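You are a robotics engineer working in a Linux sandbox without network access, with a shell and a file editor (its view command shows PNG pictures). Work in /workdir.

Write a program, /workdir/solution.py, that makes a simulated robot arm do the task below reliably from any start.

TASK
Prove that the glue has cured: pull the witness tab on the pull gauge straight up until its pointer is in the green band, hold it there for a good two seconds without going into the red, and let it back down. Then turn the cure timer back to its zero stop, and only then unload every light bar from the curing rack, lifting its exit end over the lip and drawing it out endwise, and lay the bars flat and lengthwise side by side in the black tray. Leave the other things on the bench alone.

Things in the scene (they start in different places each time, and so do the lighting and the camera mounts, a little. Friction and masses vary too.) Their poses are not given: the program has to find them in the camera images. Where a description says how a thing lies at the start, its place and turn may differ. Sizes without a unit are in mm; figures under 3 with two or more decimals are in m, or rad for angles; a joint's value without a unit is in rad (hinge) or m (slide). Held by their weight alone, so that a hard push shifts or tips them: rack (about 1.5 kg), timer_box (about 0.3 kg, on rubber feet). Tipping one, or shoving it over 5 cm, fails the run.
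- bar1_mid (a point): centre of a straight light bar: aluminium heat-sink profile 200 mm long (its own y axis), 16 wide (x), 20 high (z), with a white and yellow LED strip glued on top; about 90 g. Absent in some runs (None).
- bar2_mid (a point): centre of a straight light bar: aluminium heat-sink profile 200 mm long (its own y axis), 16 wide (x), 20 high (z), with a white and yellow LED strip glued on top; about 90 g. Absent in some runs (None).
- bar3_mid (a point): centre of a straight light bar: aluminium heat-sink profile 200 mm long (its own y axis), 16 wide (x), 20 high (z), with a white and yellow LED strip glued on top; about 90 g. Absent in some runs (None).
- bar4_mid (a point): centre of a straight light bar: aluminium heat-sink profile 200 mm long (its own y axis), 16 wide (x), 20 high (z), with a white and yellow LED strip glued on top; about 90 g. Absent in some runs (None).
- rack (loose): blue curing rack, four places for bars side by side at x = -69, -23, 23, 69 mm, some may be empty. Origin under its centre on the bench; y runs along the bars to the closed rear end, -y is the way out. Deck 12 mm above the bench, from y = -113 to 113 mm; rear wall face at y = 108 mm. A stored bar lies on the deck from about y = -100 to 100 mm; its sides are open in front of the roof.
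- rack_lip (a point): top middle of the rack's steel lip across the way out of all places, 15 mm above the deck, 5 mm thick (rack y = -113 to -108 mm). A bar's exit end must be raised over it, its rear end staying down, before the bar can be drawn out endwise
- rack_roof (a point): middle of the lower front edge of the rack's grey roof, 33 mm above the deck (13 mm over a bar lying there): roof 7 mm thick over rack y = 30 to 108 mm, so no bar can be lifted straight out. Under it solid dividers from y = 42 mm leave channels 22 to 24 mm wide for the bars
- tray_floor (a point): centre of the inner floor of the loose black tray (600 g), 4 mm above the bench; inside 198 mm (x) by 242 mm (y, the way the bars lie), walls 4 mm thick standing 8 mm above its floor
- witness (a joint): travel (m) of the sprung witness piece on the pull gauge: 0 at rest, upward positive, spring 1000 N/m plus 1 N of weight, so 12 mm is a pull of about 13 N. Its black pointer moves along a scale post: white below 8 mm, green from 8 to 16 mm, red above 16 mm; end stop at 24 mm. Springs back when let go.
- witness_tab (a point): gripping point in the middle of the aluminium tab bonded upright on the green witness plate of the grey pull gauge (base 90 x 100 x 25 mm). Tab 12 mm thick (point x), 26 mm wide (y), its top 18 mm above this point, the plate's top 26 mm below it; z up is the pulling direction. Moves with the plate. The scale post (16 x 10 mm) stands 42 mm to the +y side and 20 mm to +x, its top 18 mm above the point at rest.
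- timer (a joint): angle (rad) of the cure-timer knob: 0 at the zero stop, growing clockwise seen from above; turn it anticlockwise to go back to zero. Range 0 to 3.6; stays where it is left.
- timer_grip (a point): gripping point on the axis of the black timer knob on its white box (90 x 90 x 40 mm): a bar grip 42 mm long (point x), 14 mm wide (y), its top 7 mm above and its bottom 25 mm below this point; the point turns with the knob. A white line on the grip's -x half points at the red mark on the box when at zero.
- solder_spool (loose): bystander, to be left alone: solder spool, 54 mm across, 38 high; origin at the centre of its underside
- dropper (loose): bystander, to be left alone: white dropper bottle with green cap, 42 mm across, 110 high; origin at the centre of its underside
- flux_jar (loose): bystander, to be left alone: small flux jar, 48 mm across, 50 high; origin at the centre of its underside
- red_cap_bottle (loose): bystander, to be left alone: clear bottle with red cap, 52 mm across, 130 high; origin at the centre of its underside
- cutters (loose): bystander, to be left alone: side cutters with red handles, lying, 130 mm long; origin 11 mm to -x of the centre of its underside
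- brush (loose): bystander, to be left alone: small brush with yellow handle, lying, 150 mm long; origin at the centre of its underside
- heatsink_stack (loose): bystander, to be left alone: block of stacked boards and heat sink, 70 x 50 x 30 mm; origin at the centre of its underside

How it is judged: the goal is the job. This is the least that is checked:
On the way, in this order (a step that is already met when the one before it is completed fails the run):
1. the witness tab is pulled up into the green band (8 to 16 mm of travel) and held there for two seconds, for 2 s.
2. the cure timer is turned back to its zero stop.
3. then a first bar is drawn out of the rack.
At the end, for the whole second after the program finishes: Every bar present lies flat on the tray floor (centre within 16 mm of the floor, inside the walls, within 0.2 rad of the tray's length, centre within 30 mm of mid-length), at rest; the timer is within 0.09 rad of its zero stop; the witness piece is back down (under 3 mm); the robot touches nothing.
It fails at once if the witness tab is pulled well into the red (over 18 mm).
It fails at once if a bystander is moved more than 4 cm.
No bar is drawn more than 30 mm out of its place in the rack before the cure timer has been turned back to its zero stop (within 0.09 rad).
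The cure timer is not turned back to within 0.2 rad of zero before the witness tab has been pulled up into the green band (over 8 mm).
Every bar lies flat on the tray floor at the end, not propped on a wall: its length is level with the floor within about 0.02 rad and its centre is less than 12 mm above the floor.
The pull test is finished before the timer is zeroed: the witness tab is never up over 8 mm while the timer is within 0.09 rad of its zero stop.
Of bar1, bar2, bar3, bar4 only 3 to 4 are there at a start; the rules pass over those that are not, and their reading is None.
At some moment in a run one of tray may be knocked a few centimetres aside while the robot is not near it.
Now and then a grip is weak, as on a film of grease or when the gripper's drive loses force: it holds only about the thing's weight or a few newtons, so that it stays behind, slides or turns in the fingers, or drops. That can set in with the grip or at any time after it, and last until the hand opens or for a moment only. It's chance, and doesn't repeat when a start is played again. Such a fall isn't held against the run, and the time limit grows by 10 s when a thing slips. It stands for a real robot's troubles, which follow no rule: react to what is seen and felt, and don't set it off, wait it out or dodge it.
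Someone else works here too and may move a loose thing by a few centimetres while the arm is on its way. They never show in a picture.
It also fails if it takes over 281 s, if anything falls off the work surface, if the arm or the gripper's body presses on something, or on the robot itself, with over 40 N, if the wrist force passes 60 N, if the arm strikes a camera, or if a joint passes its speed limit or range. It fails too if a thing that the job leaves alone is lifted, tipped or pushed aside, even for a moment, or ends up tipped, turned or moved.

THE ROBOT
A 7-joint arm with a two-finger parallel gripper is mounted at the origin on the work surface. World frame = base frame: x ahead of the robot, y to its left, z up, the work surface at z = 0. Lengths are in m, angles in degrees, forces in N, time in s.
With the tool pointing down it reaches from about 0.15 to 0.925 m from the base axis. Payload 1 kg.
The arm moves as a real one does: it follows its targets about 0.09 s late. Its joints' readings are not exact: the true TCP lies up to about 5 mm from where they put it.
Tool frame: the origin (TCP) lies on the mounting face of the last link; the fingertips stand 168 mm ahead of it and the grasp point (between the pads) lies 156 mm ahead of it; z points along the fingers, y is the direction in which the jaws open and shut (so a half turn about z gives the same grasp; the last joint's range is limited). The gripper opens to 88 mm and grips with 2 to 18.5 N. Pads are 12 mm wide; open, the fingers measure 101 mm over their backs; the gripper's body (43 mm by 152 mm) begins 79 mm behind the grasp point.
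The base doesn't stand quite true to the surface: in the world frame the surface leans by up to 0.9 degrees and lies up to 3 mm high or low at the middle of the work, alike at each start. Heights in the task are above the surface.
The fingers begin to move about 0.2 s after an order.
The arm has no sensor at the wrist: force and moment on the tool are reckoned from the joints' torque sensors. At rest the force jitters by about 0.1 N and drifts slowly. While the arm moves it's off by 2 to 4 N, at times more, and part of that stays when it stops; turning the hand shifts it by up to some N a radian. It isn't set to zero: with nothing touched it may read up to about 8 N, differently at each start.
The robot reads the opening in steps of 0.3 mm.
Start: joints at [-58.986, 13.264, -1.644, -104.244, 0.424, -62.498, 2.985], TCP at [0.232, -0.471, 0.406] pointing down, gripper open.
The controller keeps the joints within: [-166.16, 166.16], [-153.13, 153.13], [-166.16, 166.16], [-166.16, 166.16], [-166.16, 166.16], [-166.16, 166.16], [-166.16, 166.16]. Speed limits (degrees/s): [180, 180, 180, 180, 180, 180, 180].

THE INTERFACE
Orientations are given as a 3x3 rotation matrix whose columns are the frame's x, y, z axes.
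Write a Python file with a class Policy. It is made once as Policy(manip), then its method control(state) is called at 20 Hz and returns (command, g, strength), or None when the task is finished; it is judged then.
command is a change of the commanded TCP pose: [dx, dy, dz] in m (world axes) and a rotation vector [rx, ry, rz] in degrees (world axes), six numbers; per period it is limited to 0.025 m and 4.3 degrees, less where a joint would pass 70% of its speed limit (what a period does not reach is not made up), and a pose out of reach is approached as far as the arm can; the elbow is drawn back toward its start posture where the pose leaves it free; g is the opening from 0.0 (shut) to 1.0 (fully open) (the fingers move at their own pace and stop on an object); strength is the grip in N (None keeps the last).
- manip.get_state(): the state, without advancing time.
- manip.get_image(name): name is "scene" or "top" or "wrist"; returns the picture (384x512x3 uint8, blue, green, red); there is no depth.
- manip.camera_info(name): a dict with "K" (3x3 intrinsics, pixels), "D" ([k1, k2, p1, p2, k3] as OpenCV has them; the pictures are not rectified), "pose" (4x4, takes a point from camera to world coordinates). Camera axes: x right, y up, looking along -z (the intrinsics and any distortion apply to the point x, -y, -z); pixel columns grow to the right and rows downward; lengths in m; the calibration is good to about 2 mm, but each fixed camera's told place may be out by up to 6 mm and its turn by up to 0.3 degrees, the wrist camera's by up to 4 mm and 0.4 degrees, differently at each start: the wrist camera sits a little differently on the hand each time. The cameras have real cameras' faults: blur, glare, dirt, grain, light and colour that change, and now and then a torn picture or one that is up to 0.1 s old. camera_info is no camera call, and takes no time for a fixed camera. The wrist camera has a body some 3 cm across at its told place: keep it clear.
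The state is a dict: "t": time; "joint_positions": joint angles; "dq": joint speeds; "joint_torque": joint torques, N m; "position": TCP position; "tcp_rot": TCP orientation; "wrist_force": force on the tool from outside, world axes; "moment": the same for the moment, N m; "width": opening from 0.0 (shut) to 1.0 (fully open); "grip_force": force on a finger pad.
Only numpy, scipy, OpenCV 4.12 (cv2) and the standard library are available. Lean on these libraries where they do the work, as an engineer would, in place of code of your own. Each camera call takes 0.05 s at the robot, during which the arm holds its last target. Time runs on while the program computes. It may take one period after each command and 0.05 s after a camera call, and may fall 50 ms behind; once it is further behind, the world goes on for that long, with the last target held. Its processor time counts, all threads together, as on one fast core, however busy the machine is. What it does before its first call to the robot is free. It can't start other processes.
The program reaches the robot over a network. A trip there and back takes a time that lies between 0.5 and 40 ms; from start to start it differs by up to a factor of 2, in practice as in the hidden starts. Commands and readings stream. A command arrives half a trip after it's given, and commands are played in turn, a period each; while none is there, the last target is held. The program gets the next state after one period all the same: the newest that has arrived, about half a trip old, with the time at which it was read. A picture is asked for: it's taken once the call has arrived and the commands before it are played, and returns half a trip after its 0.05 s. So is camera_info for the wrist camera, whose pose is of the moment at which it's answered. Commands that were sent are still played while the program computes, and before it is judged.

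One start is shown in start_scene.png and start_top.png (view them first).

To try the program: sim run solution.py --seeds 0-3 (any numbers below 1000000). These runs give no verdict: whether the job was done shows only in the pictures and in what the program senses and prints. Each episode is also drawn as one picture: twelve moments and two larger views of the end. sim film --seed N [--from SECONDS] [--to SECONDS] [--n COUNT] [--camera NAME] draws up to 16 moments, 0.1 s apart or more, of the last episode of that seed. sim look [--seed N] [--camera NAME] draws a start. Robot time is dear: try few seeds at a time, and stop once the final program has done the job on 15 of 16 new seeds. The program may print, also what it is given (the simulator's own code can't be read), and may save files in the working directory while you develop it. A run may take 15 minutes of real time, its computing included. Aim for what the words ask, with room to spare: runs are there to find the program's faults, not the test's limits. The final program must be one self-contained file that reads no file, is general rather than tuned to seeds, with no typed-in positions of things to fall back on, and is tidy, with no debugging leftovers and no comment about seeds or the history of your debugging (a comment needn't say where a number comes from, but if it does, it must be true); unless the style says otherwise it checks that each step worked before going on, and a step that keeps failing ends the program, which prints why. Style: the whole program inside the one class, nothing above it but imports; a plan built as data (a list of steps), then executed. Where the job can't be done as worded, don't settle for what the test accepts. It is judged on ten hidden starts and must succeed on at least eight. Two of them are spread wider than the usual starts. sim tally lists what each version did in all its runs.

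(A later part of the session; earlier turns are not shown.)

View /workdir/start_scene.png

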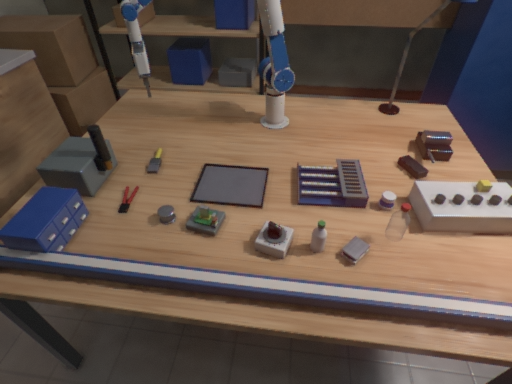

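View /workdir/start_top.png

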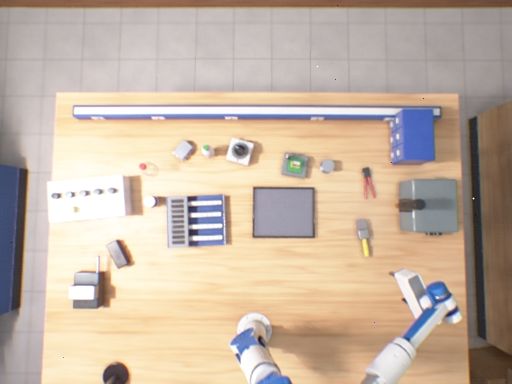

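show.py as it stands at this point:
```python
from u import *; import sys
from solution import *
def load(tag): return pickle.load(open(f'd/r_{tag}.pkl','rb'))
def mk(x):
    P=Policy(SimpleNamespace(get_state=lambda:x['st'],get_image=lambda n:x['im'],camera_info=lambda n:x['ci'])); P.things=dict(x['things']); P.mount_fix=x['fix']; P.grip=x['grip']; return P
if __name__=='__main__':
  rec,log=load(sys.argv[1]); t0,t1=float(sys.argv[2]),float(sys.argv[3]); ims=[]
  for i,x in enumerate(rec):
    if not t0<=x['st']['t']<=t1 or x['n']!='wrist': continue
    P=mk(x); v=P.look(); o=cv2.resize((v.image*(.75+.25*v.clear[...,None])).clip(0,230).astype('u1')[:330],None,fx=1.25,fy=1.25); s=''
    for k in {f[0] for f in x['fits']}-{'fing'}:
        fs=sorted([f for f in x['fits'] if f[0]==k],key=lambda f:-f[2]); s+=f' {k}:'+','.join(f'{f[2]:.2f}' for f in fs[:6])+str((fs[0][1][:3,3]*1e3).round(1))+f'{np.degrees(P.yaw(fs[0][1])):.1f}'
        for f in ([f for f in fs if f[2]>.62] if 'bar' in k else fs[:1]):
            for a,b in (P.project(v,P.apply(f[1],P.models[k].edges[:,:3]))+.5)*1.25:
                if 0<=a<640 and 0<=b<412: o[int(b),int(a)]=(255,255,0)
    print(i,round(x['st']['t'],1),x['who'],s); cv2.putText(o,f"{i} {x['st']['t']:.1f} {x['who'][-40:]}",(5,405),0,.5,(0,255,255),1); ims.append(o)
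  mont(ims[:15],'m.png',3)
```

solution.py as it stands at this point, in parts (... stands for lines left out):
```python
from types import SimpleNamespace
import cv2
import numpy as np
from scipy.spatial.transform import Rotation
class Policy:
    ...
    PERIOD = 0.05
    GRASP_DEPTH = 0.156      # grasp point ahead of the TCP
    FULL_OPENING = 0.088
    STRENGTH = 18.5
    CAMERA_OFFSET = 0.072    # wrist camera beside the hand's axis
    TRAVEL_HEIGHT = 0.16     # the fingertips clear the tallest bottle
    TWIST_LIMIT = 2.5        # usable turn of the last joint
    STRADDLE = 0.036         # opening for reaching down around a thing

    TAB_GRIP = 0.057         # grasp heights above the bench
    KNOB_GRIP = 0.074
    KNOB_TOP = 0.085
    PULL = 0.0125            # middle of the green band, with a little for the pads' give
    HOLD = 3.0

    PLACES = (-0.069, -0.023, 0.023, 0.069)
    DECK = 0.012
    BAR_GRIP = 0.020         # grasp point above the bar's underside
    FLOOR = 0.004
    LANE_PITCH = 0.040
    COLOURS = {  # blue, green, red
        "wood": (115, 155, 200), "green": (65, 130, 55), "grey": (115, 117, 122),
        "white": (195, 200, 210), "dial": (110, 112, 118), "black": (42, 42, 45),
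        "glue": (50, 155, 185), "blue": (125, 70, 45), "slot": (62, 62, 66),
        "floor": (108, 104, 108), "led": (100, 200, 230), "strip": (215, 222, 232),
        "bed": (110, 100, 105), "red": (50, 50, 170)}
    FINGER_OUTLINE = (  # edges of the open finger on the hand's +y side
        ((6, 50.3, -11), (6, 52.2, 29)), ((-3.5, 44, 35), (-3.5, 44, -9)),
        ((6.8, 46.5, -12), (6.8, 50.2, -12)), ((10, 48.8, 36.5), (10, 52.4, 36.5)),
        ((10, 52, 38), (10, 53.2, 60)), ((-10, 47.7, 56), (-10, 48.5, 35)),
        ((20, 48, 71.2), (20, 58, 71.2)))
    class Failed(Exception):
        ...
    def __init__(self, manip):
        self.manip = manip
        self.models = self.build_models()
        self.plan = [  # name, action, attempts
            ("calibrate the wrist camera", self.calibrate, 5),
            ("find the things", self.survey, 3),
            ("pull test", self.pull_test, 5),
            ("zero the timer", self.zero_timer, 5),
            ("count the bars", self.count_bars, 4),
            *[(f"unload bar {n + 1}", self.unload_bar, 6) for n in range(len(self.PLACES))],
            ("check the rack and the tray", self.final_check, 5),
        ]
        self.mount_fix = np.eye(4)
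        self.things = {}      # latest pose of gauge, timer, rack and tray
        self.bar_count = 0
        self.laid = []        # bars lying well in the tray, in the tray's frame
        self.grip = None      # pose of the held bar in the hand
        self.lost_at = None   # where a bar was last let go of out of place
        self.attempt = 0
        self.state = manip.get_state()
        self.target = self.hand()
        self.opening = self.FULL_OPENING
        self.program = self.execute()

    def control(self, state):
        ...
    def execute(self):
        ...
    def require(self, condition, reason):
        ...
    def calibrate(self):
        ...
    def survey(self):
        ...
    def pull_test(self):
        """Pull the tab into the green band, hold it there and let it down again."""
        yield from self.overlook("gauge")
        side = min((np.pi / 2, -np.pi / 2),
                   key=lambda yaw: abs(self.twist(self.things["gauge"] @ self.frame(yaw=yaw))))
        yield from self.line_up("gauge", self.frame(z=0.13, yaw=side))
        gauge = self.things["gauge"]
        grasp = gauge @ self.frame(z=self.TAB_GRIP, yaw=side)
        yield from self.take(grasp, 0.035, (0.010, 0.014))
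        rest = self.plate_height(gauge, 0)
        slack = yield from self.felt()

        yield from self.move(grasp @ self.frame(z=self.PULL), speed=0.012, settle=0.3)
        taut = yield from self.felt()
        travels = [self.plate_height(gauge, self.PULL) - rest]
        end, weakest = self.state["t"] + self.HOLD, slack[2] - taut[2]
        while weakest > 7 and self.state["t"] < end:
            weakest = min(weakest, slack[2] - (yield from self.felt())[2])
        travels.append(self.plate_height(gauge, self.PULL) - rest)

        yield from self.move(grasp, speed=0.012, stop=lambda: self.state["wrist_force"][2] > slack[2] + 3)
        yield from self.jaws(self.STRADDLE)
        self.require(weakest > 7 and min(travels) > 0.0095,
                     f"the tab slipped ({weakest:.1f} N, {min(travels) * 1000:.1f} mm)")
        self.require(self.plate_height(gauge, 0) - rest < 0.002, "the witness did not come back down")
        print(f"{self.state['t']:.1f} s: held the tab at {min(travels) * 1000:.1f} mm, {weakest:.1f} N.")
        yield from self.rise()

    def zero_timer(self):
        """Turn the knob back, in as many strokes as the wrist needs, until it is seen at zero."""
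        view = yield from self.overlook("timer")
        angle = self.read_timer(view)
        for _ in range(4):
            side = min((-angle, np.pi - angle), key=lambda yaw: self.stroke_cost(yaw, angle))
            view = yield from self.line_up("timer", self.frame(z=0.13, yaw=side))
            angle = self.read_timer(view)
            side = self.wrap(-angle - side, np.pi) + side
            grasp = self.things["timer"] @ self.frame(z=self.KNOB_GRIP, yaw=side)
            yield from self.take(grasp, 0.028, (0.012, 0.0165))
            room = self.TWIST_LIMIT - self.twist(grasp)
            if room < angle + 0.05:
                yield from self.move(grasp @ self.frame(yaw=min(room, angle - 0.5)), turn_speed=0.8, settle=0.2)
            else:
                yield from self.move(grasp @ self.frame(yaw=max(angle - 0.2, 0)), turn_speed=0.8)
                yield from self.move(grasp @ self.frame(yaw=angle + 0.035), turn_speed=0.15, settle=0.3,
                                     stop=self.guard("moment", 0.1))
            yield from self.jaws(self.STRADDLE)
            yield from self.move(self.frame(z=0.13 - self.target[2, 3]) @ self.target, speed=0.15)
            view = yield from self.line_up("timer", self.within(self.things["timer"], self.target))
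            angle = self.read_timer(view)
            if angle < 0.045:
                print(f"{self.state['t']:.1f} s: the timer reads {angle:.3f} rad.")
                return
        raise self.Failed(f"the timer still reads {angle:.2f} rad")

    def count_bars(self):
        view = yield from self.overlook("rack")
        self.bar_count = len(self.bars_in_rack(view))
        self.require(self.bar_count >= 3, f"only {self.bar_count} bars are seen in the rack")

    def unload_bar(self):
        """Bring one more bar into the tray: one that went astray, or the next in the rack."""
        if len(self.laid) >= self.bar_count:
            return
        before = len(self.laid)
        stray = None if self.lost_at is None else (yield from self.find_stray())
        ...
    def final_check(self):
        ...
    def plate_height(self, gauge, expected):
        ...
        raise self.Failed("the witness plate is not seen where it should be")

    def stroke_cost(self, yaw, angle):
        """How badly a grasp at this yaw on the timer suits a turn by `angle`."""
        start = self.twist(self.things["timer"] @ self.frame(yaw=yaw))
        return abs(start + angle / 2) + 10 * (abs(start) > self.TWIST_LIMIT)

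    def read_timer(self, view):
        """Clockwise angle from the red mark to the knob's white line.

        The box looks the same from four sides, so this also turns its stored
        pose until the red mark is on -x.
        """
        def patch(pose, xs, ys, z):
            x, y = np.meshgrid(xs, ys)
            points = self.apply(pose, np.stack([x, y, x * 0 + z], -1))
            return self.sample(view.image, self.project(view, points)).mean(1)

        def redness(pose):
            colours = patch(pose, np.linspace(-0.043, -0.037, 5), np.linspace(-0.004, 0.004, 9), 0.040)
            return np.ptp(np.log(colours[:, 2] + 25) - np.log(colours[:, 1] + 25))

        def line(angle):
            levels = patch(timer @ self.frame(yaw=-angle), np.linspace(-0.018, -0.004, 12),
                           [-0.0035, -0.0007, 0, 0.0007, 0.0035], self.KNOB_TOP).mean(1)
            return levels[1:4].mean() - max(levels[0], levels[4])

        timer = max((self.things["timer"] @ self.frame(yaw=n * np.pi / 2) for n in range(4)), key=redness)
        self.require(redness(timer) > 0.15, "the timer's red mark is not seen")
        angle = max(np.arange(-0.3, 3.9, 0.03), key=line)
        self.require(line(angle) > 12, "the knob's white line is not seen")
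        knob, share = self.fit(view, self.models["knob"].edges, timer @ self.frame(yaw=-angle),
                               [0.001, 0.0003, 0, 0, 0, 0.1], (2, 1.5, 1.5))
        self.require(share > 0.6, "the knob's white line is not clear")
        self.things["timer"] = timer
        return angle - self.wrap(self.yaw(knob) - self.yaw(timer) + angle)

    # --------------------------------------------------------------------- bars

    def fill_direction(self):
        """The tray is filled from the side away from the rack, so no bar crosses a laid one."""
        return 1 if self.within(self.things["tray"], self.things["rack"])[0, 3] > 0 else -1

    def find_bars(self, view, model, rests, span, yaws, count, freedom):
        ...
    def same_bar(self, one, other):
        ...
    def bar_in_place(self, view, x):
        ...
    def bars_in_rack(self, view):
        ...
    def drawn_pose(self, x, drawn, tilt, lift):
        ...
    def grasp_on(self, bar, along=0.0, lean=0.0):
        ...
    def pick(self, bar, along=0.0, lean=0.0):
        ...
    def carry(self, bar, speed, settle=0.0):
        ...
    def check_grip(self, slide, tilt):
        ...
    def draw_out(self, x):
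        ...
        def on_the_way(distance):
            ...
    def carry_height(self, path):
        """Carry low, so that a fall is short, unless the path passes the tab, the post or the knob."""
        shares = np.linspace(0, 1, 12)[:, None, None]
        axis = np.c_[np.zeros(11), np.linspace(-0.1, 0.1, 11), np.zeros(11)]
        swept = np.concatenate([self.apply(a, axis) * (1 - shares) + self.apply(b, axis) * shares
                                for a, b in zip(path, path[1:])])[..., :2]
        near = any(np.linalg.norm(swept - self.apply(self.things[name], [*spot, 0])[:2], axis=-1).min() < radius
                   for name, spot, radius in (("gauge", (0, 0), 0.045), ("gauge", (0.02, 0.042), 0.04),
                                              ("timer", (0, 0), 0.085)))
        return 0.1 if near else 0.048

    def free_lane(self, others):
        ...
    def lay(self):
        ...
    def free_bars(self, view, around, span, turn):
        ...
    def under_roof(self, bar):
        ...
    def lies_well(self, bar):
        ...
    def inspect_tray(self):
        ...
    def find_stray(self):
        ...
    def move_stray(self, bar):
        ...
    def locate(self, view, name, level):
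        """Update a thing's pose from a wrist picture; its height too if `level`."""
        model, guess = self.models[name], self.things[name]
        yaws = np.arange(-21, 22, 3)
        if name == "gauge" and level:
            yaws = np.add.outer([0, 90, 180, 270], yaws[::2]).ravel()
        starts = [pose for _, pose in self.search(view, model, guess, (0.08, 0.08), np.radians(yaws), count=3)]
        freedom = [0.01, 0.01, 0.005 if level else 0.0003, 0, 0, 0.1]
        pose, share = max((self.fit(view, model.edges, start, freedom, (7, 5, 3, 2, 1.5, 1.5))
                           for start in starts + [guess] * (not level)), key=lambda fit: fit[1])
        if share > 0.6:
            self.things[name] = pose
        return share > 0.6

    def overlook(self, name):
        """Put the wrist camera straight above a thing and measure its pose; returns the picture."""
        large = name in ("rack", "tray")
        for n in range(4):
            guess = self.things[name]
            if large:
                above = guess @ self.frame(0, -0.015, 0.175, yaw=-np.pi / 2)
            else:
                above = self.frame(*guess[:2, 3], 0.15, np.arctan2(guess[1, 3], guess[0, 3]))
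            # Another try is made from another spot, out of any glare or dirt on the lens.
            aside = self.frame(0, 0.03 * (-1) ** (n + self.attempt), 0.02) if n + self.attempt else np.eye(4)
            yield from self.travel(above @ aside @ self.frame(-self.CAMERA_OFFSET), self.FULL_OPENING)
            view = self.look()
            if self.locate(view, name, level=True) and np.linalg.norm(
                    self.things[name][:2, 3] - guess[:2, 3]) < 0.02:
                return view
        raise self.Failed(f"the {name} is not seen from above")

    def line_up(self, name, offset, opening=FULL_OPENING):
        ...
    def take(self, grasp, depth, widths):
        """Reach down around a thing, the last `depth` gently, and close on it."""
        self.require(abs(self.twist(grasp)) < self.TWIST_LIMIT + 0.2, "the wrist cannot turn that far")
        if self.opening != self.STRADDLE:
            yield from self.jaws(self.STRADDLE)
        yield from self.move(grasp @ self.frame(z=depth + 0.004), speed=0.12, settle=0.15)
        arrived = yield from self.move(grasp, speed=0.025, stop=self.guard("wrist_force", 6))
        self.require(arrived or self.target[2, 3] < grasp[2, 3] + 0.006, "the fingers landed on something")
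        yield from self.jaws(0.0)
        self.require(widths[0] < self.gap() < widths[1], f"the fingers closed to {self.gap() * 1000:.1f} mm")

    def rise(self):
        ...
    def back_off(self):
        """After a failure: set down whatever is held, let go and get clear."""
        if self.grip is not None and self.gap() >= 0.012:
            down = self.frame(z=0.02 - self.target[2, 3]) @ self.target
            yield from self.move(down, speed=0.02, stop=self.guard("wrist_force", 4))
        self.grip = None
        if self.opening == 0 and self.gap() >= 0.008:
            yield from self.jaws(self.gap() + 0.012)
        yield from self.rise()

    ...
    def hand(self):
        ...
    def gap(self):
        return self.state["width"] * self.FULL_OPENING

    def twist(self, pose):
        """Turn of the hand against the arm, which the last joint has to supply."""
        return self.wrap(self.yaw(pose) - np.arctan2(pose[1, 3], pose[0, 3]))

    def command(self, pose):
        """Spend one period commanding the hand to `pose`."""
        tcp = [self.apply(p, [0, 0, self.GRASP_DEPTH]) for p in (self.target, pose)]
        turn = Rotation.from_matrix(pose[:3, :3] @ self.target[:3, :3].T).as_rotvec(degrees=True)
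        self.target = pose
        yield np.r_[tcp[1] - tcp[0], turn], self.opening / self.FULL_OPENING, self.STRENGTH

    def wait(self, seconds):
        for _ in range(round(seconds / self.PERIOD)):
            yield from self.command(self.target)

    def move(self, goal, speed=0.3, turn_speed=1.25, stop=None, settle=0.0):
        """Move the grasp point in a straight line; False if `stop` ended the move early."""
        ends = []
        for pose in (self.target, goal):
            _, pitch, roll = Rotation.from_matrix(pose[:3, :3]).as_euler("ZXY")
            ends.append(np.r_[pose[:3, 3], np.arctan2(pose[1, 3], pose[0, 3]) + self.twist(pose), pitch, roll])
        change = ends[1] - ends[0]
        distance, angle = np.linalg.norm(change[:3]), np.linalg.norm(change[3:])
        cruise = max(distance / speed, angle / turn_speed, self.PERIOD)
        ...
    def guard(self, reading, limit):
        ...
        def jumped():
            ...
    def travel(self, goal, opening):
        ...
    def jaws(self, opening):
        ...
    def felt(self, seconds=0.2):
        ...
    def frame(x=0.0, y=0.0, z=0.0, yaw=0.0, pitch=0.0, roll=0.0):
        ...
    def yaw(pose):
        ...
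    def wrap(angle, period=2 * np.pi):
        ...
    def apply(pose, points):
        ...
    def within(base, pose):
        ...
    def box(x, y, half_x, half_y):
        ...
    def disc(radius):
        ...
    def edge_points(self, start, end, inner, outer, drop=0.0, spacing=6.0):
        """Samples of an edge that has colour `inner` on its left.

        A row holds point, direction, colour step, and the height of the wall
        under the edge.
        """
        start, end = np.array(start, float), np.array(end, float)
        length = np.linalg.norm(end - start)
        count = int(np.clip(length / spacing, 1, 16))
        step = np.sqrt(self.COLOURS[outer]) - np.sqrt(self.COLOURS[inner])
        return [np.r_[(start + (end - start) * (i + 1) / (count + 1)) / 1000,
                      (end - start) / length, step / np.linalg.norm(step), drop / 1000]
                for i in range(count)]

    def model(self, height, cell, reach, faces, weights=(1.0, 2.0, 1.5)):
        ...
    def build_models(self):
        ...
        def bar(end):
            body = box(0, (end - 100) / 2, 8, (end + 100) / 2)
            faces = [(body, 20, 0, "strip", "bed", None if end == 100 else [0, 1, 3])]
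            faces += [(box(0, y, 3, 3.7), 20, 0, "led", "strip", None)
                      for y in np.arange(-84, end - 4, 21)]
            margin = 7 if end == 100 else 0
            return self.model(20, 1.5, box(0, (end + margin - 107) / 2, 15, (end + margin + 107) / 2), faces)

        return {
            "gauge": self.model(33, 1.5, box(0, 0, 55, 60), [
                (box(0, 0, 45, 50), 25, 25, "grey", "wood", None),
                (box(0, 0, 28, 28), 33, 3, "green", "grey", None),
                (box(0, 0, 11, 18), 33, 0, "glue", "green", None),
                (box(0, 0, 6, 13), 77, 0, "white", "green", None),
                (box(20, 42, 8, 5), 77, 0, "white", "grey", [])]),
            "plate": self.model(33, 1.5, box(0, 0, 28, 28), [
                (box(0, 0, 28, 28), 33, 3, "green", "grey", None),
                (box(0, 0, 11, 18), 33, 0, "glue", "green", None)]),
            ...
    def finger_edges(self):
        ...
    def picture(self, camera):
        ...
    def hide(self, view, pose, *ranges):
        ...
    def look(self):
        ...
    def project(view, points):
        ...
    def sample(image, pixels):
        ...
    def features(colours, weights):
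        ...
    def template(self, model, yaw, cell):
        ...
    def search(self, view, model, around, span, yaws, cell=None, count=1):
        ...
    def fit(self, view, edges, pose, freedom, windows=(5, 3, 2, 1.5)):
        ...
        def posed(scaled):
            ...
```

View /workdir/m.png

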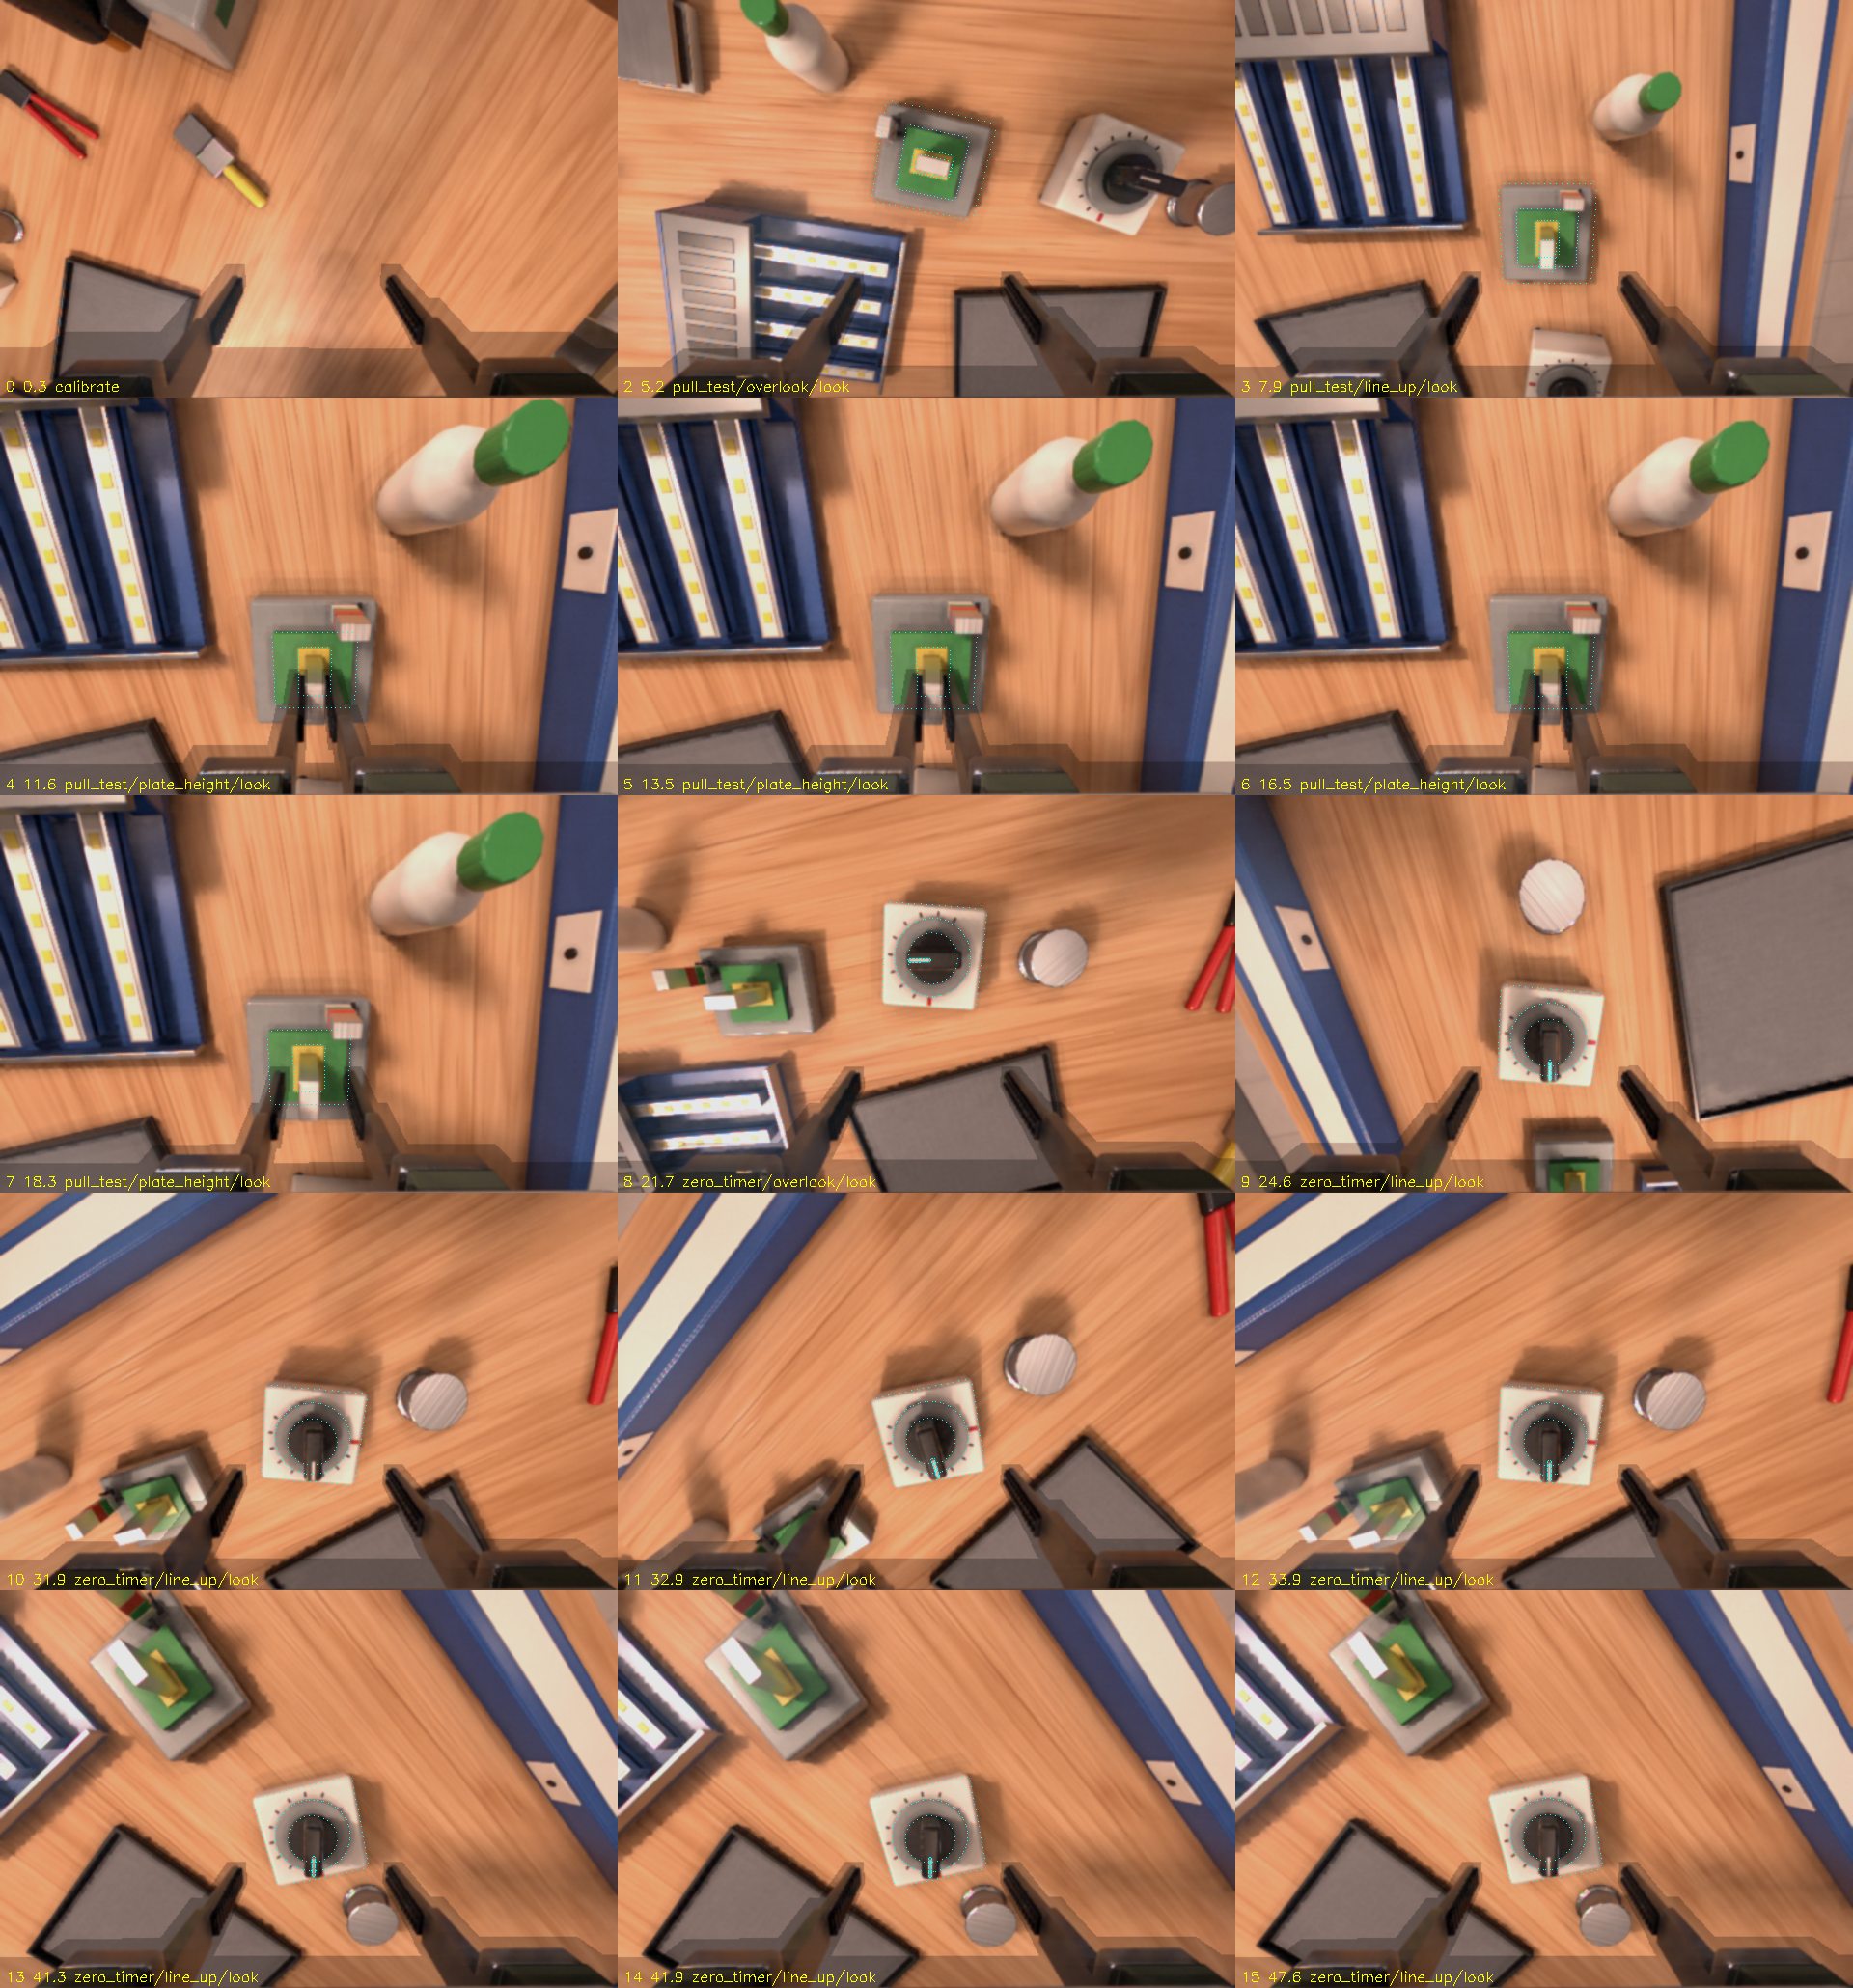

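```bash
cd /workdir; cat > ed.py <<'E'
def edit(*pairs):
    s=open('solution.py').read()
    for a,b in pairs:
        assert s.count(a)==1,(s.count(a),a)
        s=s.replace(a,b)
    open('solution.py','w').write(s)
def between(a,b,new):
    s=open('solution.py').read(); i=s.index(a); j=s.index(b,i); open('solution.py','w').write(s[:i]+new+s[j:])
E
python3 - <<'E'
from ed import *
between('    def command(self, pose):','    def wait(','''    def command(self, pose):
        """Spend one period commanding the hand to `pose`, plus what it gives way to force."""
        if self.wanted_force is not None:
            excess = np.nan_to_num(self.state["wrist_force"] - self.wanted_force)
            self.give = np.clip(self.give + np.clip(3e-5 * excess, -3e-4, 3e-4), -0.008, 0.008)
        self.target, previous, self.sent = pose, self.sent, self.frame(*self.give) @ pose
        tcp = [self.apply(p, [0, 0, self.GRASP_DEPTH]) for p in (previous, self.sent)]
        turn = Rotation.from_matrix(pose[:3, :3] @ previous[:3, :3].T).as_rotvec(degrees=True)
        yield np.r_[tcp[1] - tcp[0], turn], self.opening / self.FULL_OPENING, self.STRENGTH

    def comply(self, wanted_force):
        """Give way along each world axis until its force is as wanted; NaN or None stays stiff."""
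        self.target, self.give, self.wanted_force = self.sent, np.zeros(3), wanted_force

''')
edit(("        self.target = self.hand()\n","        self.target = self.sent = self.hand()\n        self.give, self.wanted_force = np.zeros(3), None\n"),
("KNOB_GRIP = 0.074","KNOB_GRIP = 0.071"),
("    KNOB_TOP = 0.085\n","    KNOB_TOP = 0.085\n    PRESS = 7.0              # newtons on the knob, so that the box's feet hold while it turns\n"),
("PULL = 0.0125            # middle of the green band, with a little for the pads' give","PULL = 0.012             # middle of the green band"),
('''        yield from self.take(grasp, 0.035, (0.010, 0.014))
        rest = self.plate_height(gauge, 0)
        slack = yield from self.felt()
''','''        slack = yield from self.take(grasp, 0.035, (0.010, 0.014))
        self.comply(slack * [1, 1, np.nan])
        rest = self.plate_height(gauge, 0)
'''),
('''        yield from self.jaws(self.STRADDLE)
        self.require(weakest''','''        self.comply(None)
        yield from self.jaws(self.STRADDLE)
        self.require(weakest'''),
('''        yield from self.jaws(0.0)
        self.require(widths[0] < self.gap() < widths[1], f"the fingers closed to {self.gap() * 1000:.1f} mm")
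''','''        yield from self.wait(0.25)
        free = yield from self.felt(0.15)
        yield from self.jaws(0.0)
        self.require(widths[0] < self.gap() < widths[1], f"the fingers closed to {self.gap() * 1000:.1f} mm")
        return free
'''),
('''gently, and close on it."""''','''gently, and close on it.

        Returns the force that was read just before the fingers touched it.
        """'''),
('''get clear."""
''','''get clear."""
        self.comply(None)
'''),
('''    def overlook(self, name):''','''    def overlook(self, name, yaw=None):'''),
('''                above = self.frame(*guess[:2, 3], 0.15, np.arctan2(guess[1, 3], guess[0, 3]))''','''                above = self.frame(*guess[:2, 3], 0.15, np.arctan2(guess[1, 3], guess[0, 3]) if yaw is None else yaw)'''),
('''        starts = [pose for''','''        if name == "timer" and level:
            yaws = np.arange(-45, 45, 5)
        starts = [pose for'''),
('''        step = np.sqrt(self.COLOURS[outer]) - np.sqrt(self.COLOURS[inner])
''','''        beside = np.sqrt(self.COLOURS[outer])
        step = beside - np.sqrt(self.COLOURS[inner])
        if {inner, outer} in ({"grey", "wood"}, {"green", "grey"}):
            step -= 0.9 * beside * (step @ beside) / (beside @ beside)  # go by hue: shadows lie next to these
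'''))
between('    def zero_timer','    def count_bars','''    def zero_timer(self):
        """Turn the knob back, in as many strokes as the wrist needs, until it is seen at zero."""
        yaw = None
        for stroke in range(5):
            view = yield from self.overlook("timer", yaw)
            self.find_red_mark(view)
            angle = self.read_timer(view)
            if angle < 0.045:
                print(f"{self.state['t']:.1f} s: the timer reads {angle:.3f} rad.")
                return
            self.require(stroke < 4, f"the timer still reads {angle:.2f} rad")
            side = min((-angle, np.pi - angle), key=lambda yaw: self.stroke_cost(yaw, angle))
            yield from self.line_up("timer", self.frame(z=0.13, yaw=side))
            grasp = self.things["timer"] @ self.frame(z=self.KNOB_GRIP, yaw=side)
            free = yield from self.take(grasp, 0.03, (0.012, 0.0165))
            self.comply(free + [np.nan, np.nan, self.PRESS])
            for _ in range(15):
                if (yield from self.felt())[2] > free[2] + 0.7 * self.PRESS:
                    break
            else:
                raise self.Failed("the box cannot be held down")
            room = self.TWIST_LIMIT - self.twist(grasp)
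            if room < angle + 0.05:
                yield from self.move(grasp @ self.frame(yaw=min(room, angle - 0.5)), turn_speed=0.7, settle=0.2)
            else:
                yield from self.move(grasp @ self.frame(yaw=max(angle - 0.15, 0)), turn_speed=0.7)
                yield from self.move(grasp @ self.frame(yaw=angle + 0.03), turn_speed=0.2, settle=0.3)
            self.comply(None)
            yield from self.jaws(self.STRADDLE)
            yield from self.rise()
            yaw = self.yaw(self.target)

''')
between('    def read_timer','    # --------------------------------------------------------------------- bars','''    def stripes(self, view, pose, xs, ys, z):
        """Mean colour along x at each y, in a plane of the frame `pose`."""
        x, y = np.meshgrid(xs, ys)
        points = self.apply(pose, np.stack([x, y, x * 0 + z], -1))
        return self.sample(view.image, self.project(view, points)).mean(1)

    def find_red_mark(self, view):
        """The box looks the same from four sides: turn its pose until the red mark is on -x."""
        def redness(pose):
            colours = self.stripes(view, pose, np.linspace(-0.043, -0.037, 5), np.linspace(-0.004, 0.004, 9), 0.04)
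            red = np.log(colours[:, 2] + 25) - np.log(colours[:, 1] + 25)
            return red[3:6].max() - max(red[0], red[8])

        timer = max((self.things["timer"] @ self.frame(yaw=n * np.pi / 2) for n in range(4)), key=redness)
        self.require(redness(timer) > 0.12, "the timer's red mark is not seen")
        self.things["timer"] = timer

    def read_timer(self, view):
        """Clockwise angle from the red mark to the knob's white line."""
        timer = self.things["timer"]

        def line(angle):
            levels = self.stripes(view, timer @ self.frame(yaw=-angle), np.linspace(-0.018, -0.004, 12),
                                  [-0.0035, -0.0007, 0, 0.0007, 0.0035], self.KNOB_TOP).mean(1)
            return levels[1:4].mean() - max(levels[0], levels[4])

        angle = max(np.arange(-0.3, 3.9, 0.03), key=line)
        self.require(line(angle) > 12, "the knob's white line is not seen")
        knob, share = self.fit(view, self.models["knob"].edges, timer @ self.frame(yaw=-angle),
                               [0.001, 0.0003, 0, 0, 0, 0.1], (2, 1.5, 1.5))
        self.require(share > 0.6, "the knob's white line is not clear")
        return angle - self.wrap(self.yaw(knob) - self.yaw(timer) + angle)

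''')
E
cat > t_g.py <<'E'
from show import *
def run(P,n):
    v=P.look(); ok=P.locate(v,n,True); T=P.things[n]; sh=P.fit(v,P.models[n].edges,T,[1e-4]*3+[0]*3,(1.5,))[1]; return v,f"{n} {ok} {sh:.2f} z={T[2,3]*1e3:.1f} yaw={np.degrees(P.yaw(T)):.1f}"
ims=[]
def zoom(P,v,n):
    o=cv2.resize(v.image.clip(0,255).astype('u1'),None,fx=4,fy=4,interpolation=2); uv=(P.project(v,P.apply(P.things[n],P.models[n].edges[:,:3]))+.5)*4
    for a,b in uv: cv2.circle(o,(int(a),int(b)),1,(255,255,0),-1)
    c=uv.mean(0).astype(int); ims.append(o[c[1]-240:c[1]+240,c[0]-240:c[0]+240])
for t in ('22587776','22587781'):
    rec,log=load(t); P=mk(rec[2]); v,s=run(P,'gauge'); print(s); zoom(P,v,'gauge'); G=P.things['gauge']
    for i,e in((4,0),(5,.0125),(6,.0125),(7,0)):
        Q=mk(rec[i]); print('  plate',Q.plate_height(G,e))
for f in sorted(glob.glob('d/ex3*')):
    rec,G=pickle.load(open(f,'rb')); R={x[0]:x for x in rec}
    def MK(k,fix): x=R[k]; return mk(dict(st=x[3],im=x[1],ci=x[2],things=G,fix=fix,grip=None))
    P=MK('start',np.eye(4)); list(P.calibrate()); fix=P.mount_fix; out=[]
    for n in ('gauge','timer','rack','tray'):
        P=MK(n,fix); v,s=run(P,n)
        if n=='gauge': zoom(P,v,n)
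        if n=='timer': P.find_red_mark(v); s+=f' a={P.read_timer(v):.3f}'
        if n=='rack': s+=str(P.bars_in_rack(v))
        out.append(s)
    print(*out,sep=' | ')
mont(ims,'m.png',4)
E
python3 t_g.py
```

View /workdir/m.png

```text
gauge True 0.98 z=-2.1 yaw=-8.6
  plate 0.0029555296787784004
  plate 0.015439744341233002
  plate 0.015382947781832466
  plate 0.0012116994415406197
gauge True 0.94 z=-3.4 yaw=177.9
  plate -0.0006429406032205169
  plate 0.01067447321396428
  plate 0.011923140498518652
  plate -0.0010889722714109873
gauge True 0.95 z=-3.5 yaw=16.4 | timer True 0.92 z=-1.0 yaw=5.3 a=1.066 | rack True 0.97 z=2.5 yaw=-2.4[-0.069, -0.023, 0.023] | tray True 1.00 z=1.3 yaw=-10.7
gauge True 0.94 z=-3.5 yaw=178.0 | timer True 0.94 z=-1.8 yaw=19.2 a=1.219 | rack True 0.97 z=2.9 yaw=-5.4[-0.069, 0.023, 0.069] | tray True 0.74 z=2.0 yaw=2.6
gauge True 0.98 z=-1.9 yaw=167.1 | timer True 0.88 z=-2.8 yaw=14.3 a=1.083 | rack True 0.98 z=2.3 yaw=4.5[-0.069, -0.023, 0.023, 0.069] | tray True 0.93 z=0.9 yaw=9.4
gauge True 0.96 z=-3.2 yaw=-174.1 | timer True 0.93 z=-1.1 yaw=-28.2 a=2.009 | rack True 0.97 z=2.9 yaw=-5.0[-0.069, -0.023, 0.023, 0.069] | tray True 0.82 z=1.4 yaw=3.8
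gauge True 0.95 z=-3.8 yaw=8.5 | timer True 0.92 z=-1.5 yaw=5.3 a=2.529 | rack True 0.97 z=2.2 yaw=5.2[-0.069, -0.023, 0.023] | tray True 0.98 z=1.4 yaw=1.9
gauge True 0.95 z=-2.2 yaw=-176.4 | timer True 0.94 z=-2.6 yaw=6.0 a=2.173 | rack True 0.96 z=2.6 yaw=0.8[-0.069, -0.023, 0.023] | tray True 1.00 z=0.9 yaw=10.2
```

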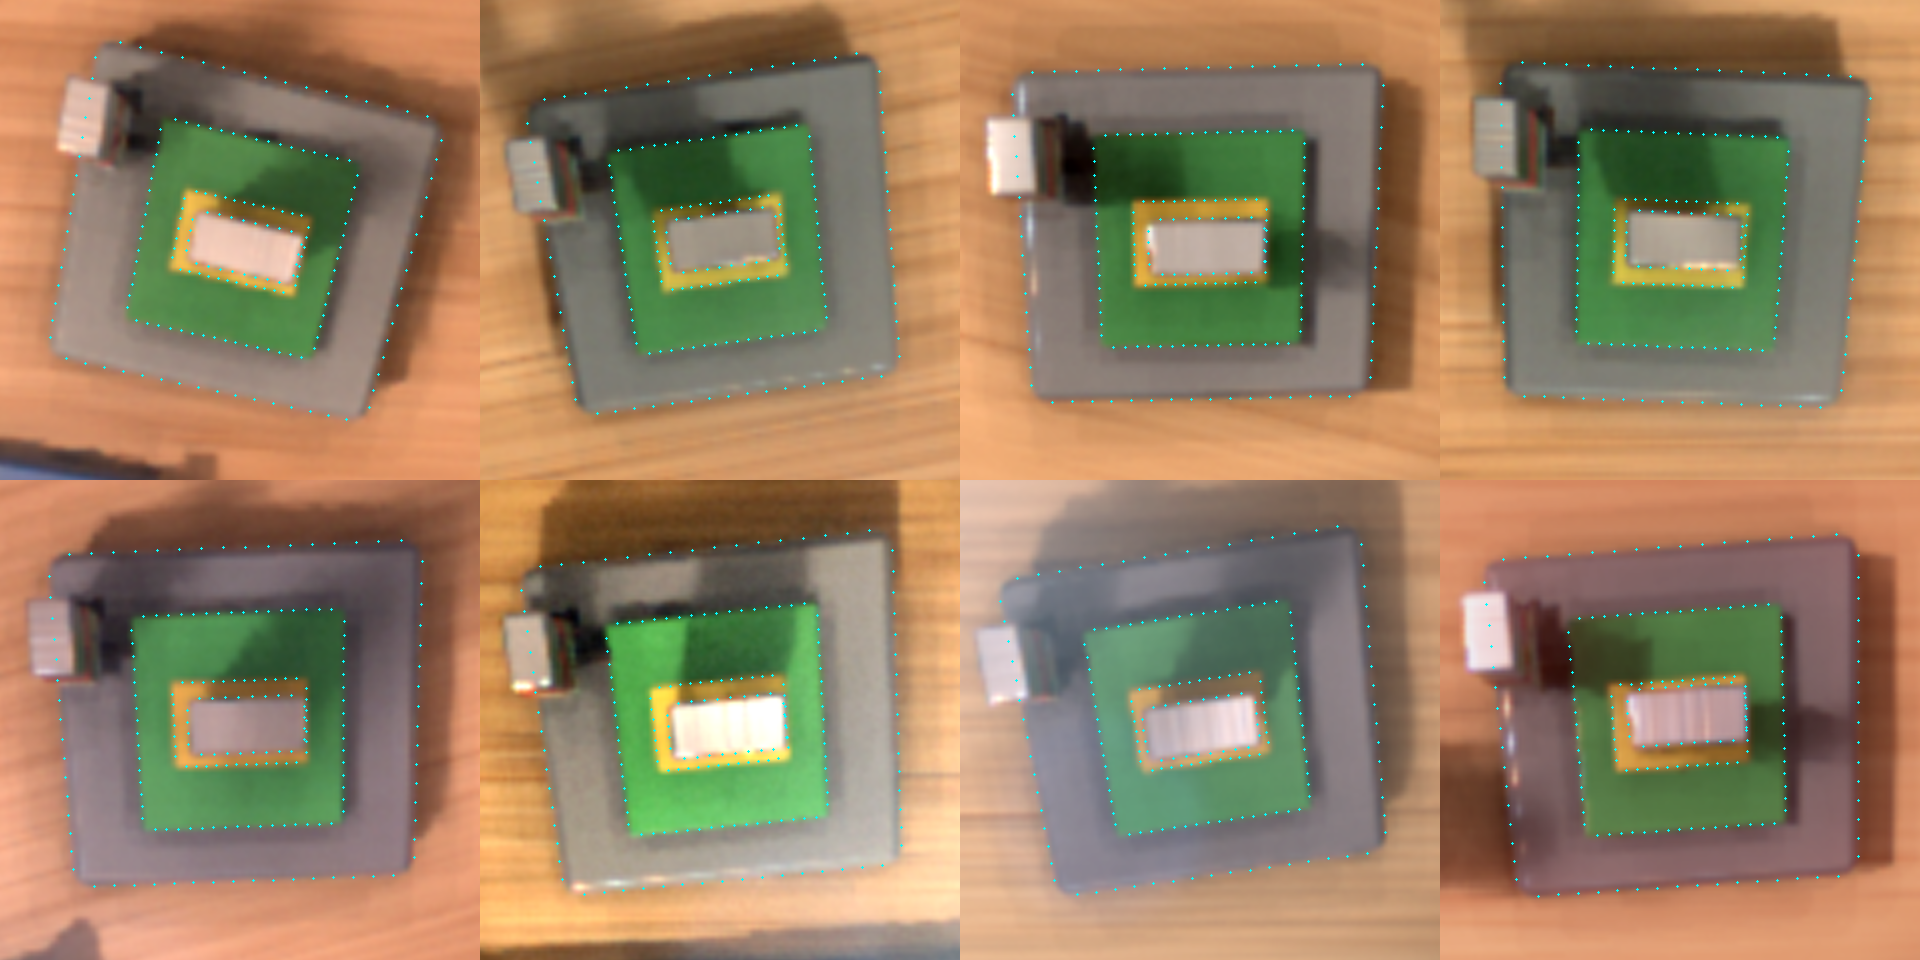

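```bash
cd /workdir; python3 - <<'E'
from ed import *
edit(('''"green", None),
                (box(20, 42, 8, 5), 77, 0, "white", "grey", [])]),''','''"green", None)]),'''),
('''        if name == "gauge" and level:
            yaws = np.add.outer([0, 90, 180, 270], yaws[::2]).ravel()
        if name == "timer" and level:
            yaws = np.arange(-45, 45, 5)
''','''        if level:  # the top picture cannot tell how the two small boxes are turned
            yaws = {"gauge": np.arange(-90, 90, 5), "timer": np.arange(-45, 45, 5)}.get(name, yaws)
'''),
('''        near = any(np.linalg.norm(swept - self.apply(self.things[name], [*spot, 0])[:2], axis=-1).min() < radius
                   for name, spot, radius in (("gauge", (0, 0), 0.045), ("gauge", (0.02, 0.042), 0.04),
                                              ("timer", (0, 0), 0.085)))
''','''        near = any(np.linalg.norm(swept - self.things[name][:2, 3], axis=-1).min() < 0.085
                   for name in ("gauge", "timer"))
'''))
E
python3 mkdev.py; time sim run dev.py --seeds 0,11
```

```text
seed 0: ran (103.14 s, 8.13 s of it while the program computed)
  peaks (forces smoothed over 0.04 s; joint_speed as a share of its limit): {'wrist_N': 14.52, 'joint_speed': 0.51}; upsets: ['tray knocked at 48.3 s']
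  printed:
    18.3 s: held the tab at 11.6 mm, 14.3 N.
    34.6 s: the timer reads -0.017 rad.
    43.8 s: unload bar 1, attempt 1: the bar slipped in the fingers
    55.4 s: unload bar 1, attempt 2: the bar slipped in the fingers
    65.8 s: unload bar 1, attempt 3: the bar slipped in the fingers
    77.3 s: unload bar 1, attempt 4: the bar slipped in the fingers
    88.2 s: unload bar 1, attempt 5: the bar slipped in the fingers
    99.9 s: unload bar 1, attempt 6: the bar slipped in the fingers
    Giving up: 'unload bar 1' failed 6 times.
    tag 22860473
seed 11: ran (100.06 s, 6.1 s of it while the program computed)
  peaks (forces smoothed over 0.04 s; joint_speed as a share of its limit): {'wrist_N': 14.99, 'joint_speed': 0.49}; upsets: ['tray knocked at 30.2 s']
  printed:
    17.9 s: held the tab at 11.3 mm, 15.6 N.
    33.4 s: the timer reads 0.001 rad.
    42.7 s: unload bar 1, attempt 1: the bar slipped in the fingers
    55.4 s: unload bar 1, attempt 2: the bar slipped in the fingers
    63.9 s: unload bar 1, attempt 3: the bar slipped in the fingers
    74.3 s: unload bar 1, attempt 4: the bar is not seen in the fingers
    84.8 s: unload bar 1, attempt 5: the bar slipped in the fingers
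    95.3 s: unload bar 1, attempt 6: the bar is not seen in the fingers
    Giving up: 'unload bar 1' failed 6 times.
    tag 22860515
seed 0 drawn, picture: /workdir/pics/film_12_0.png
seed 11 drawn, picture: /workdir/pics/film_12_11.png
2 run

real	3m20.235s
user	0m0.035s
sys	0m0.009s
```

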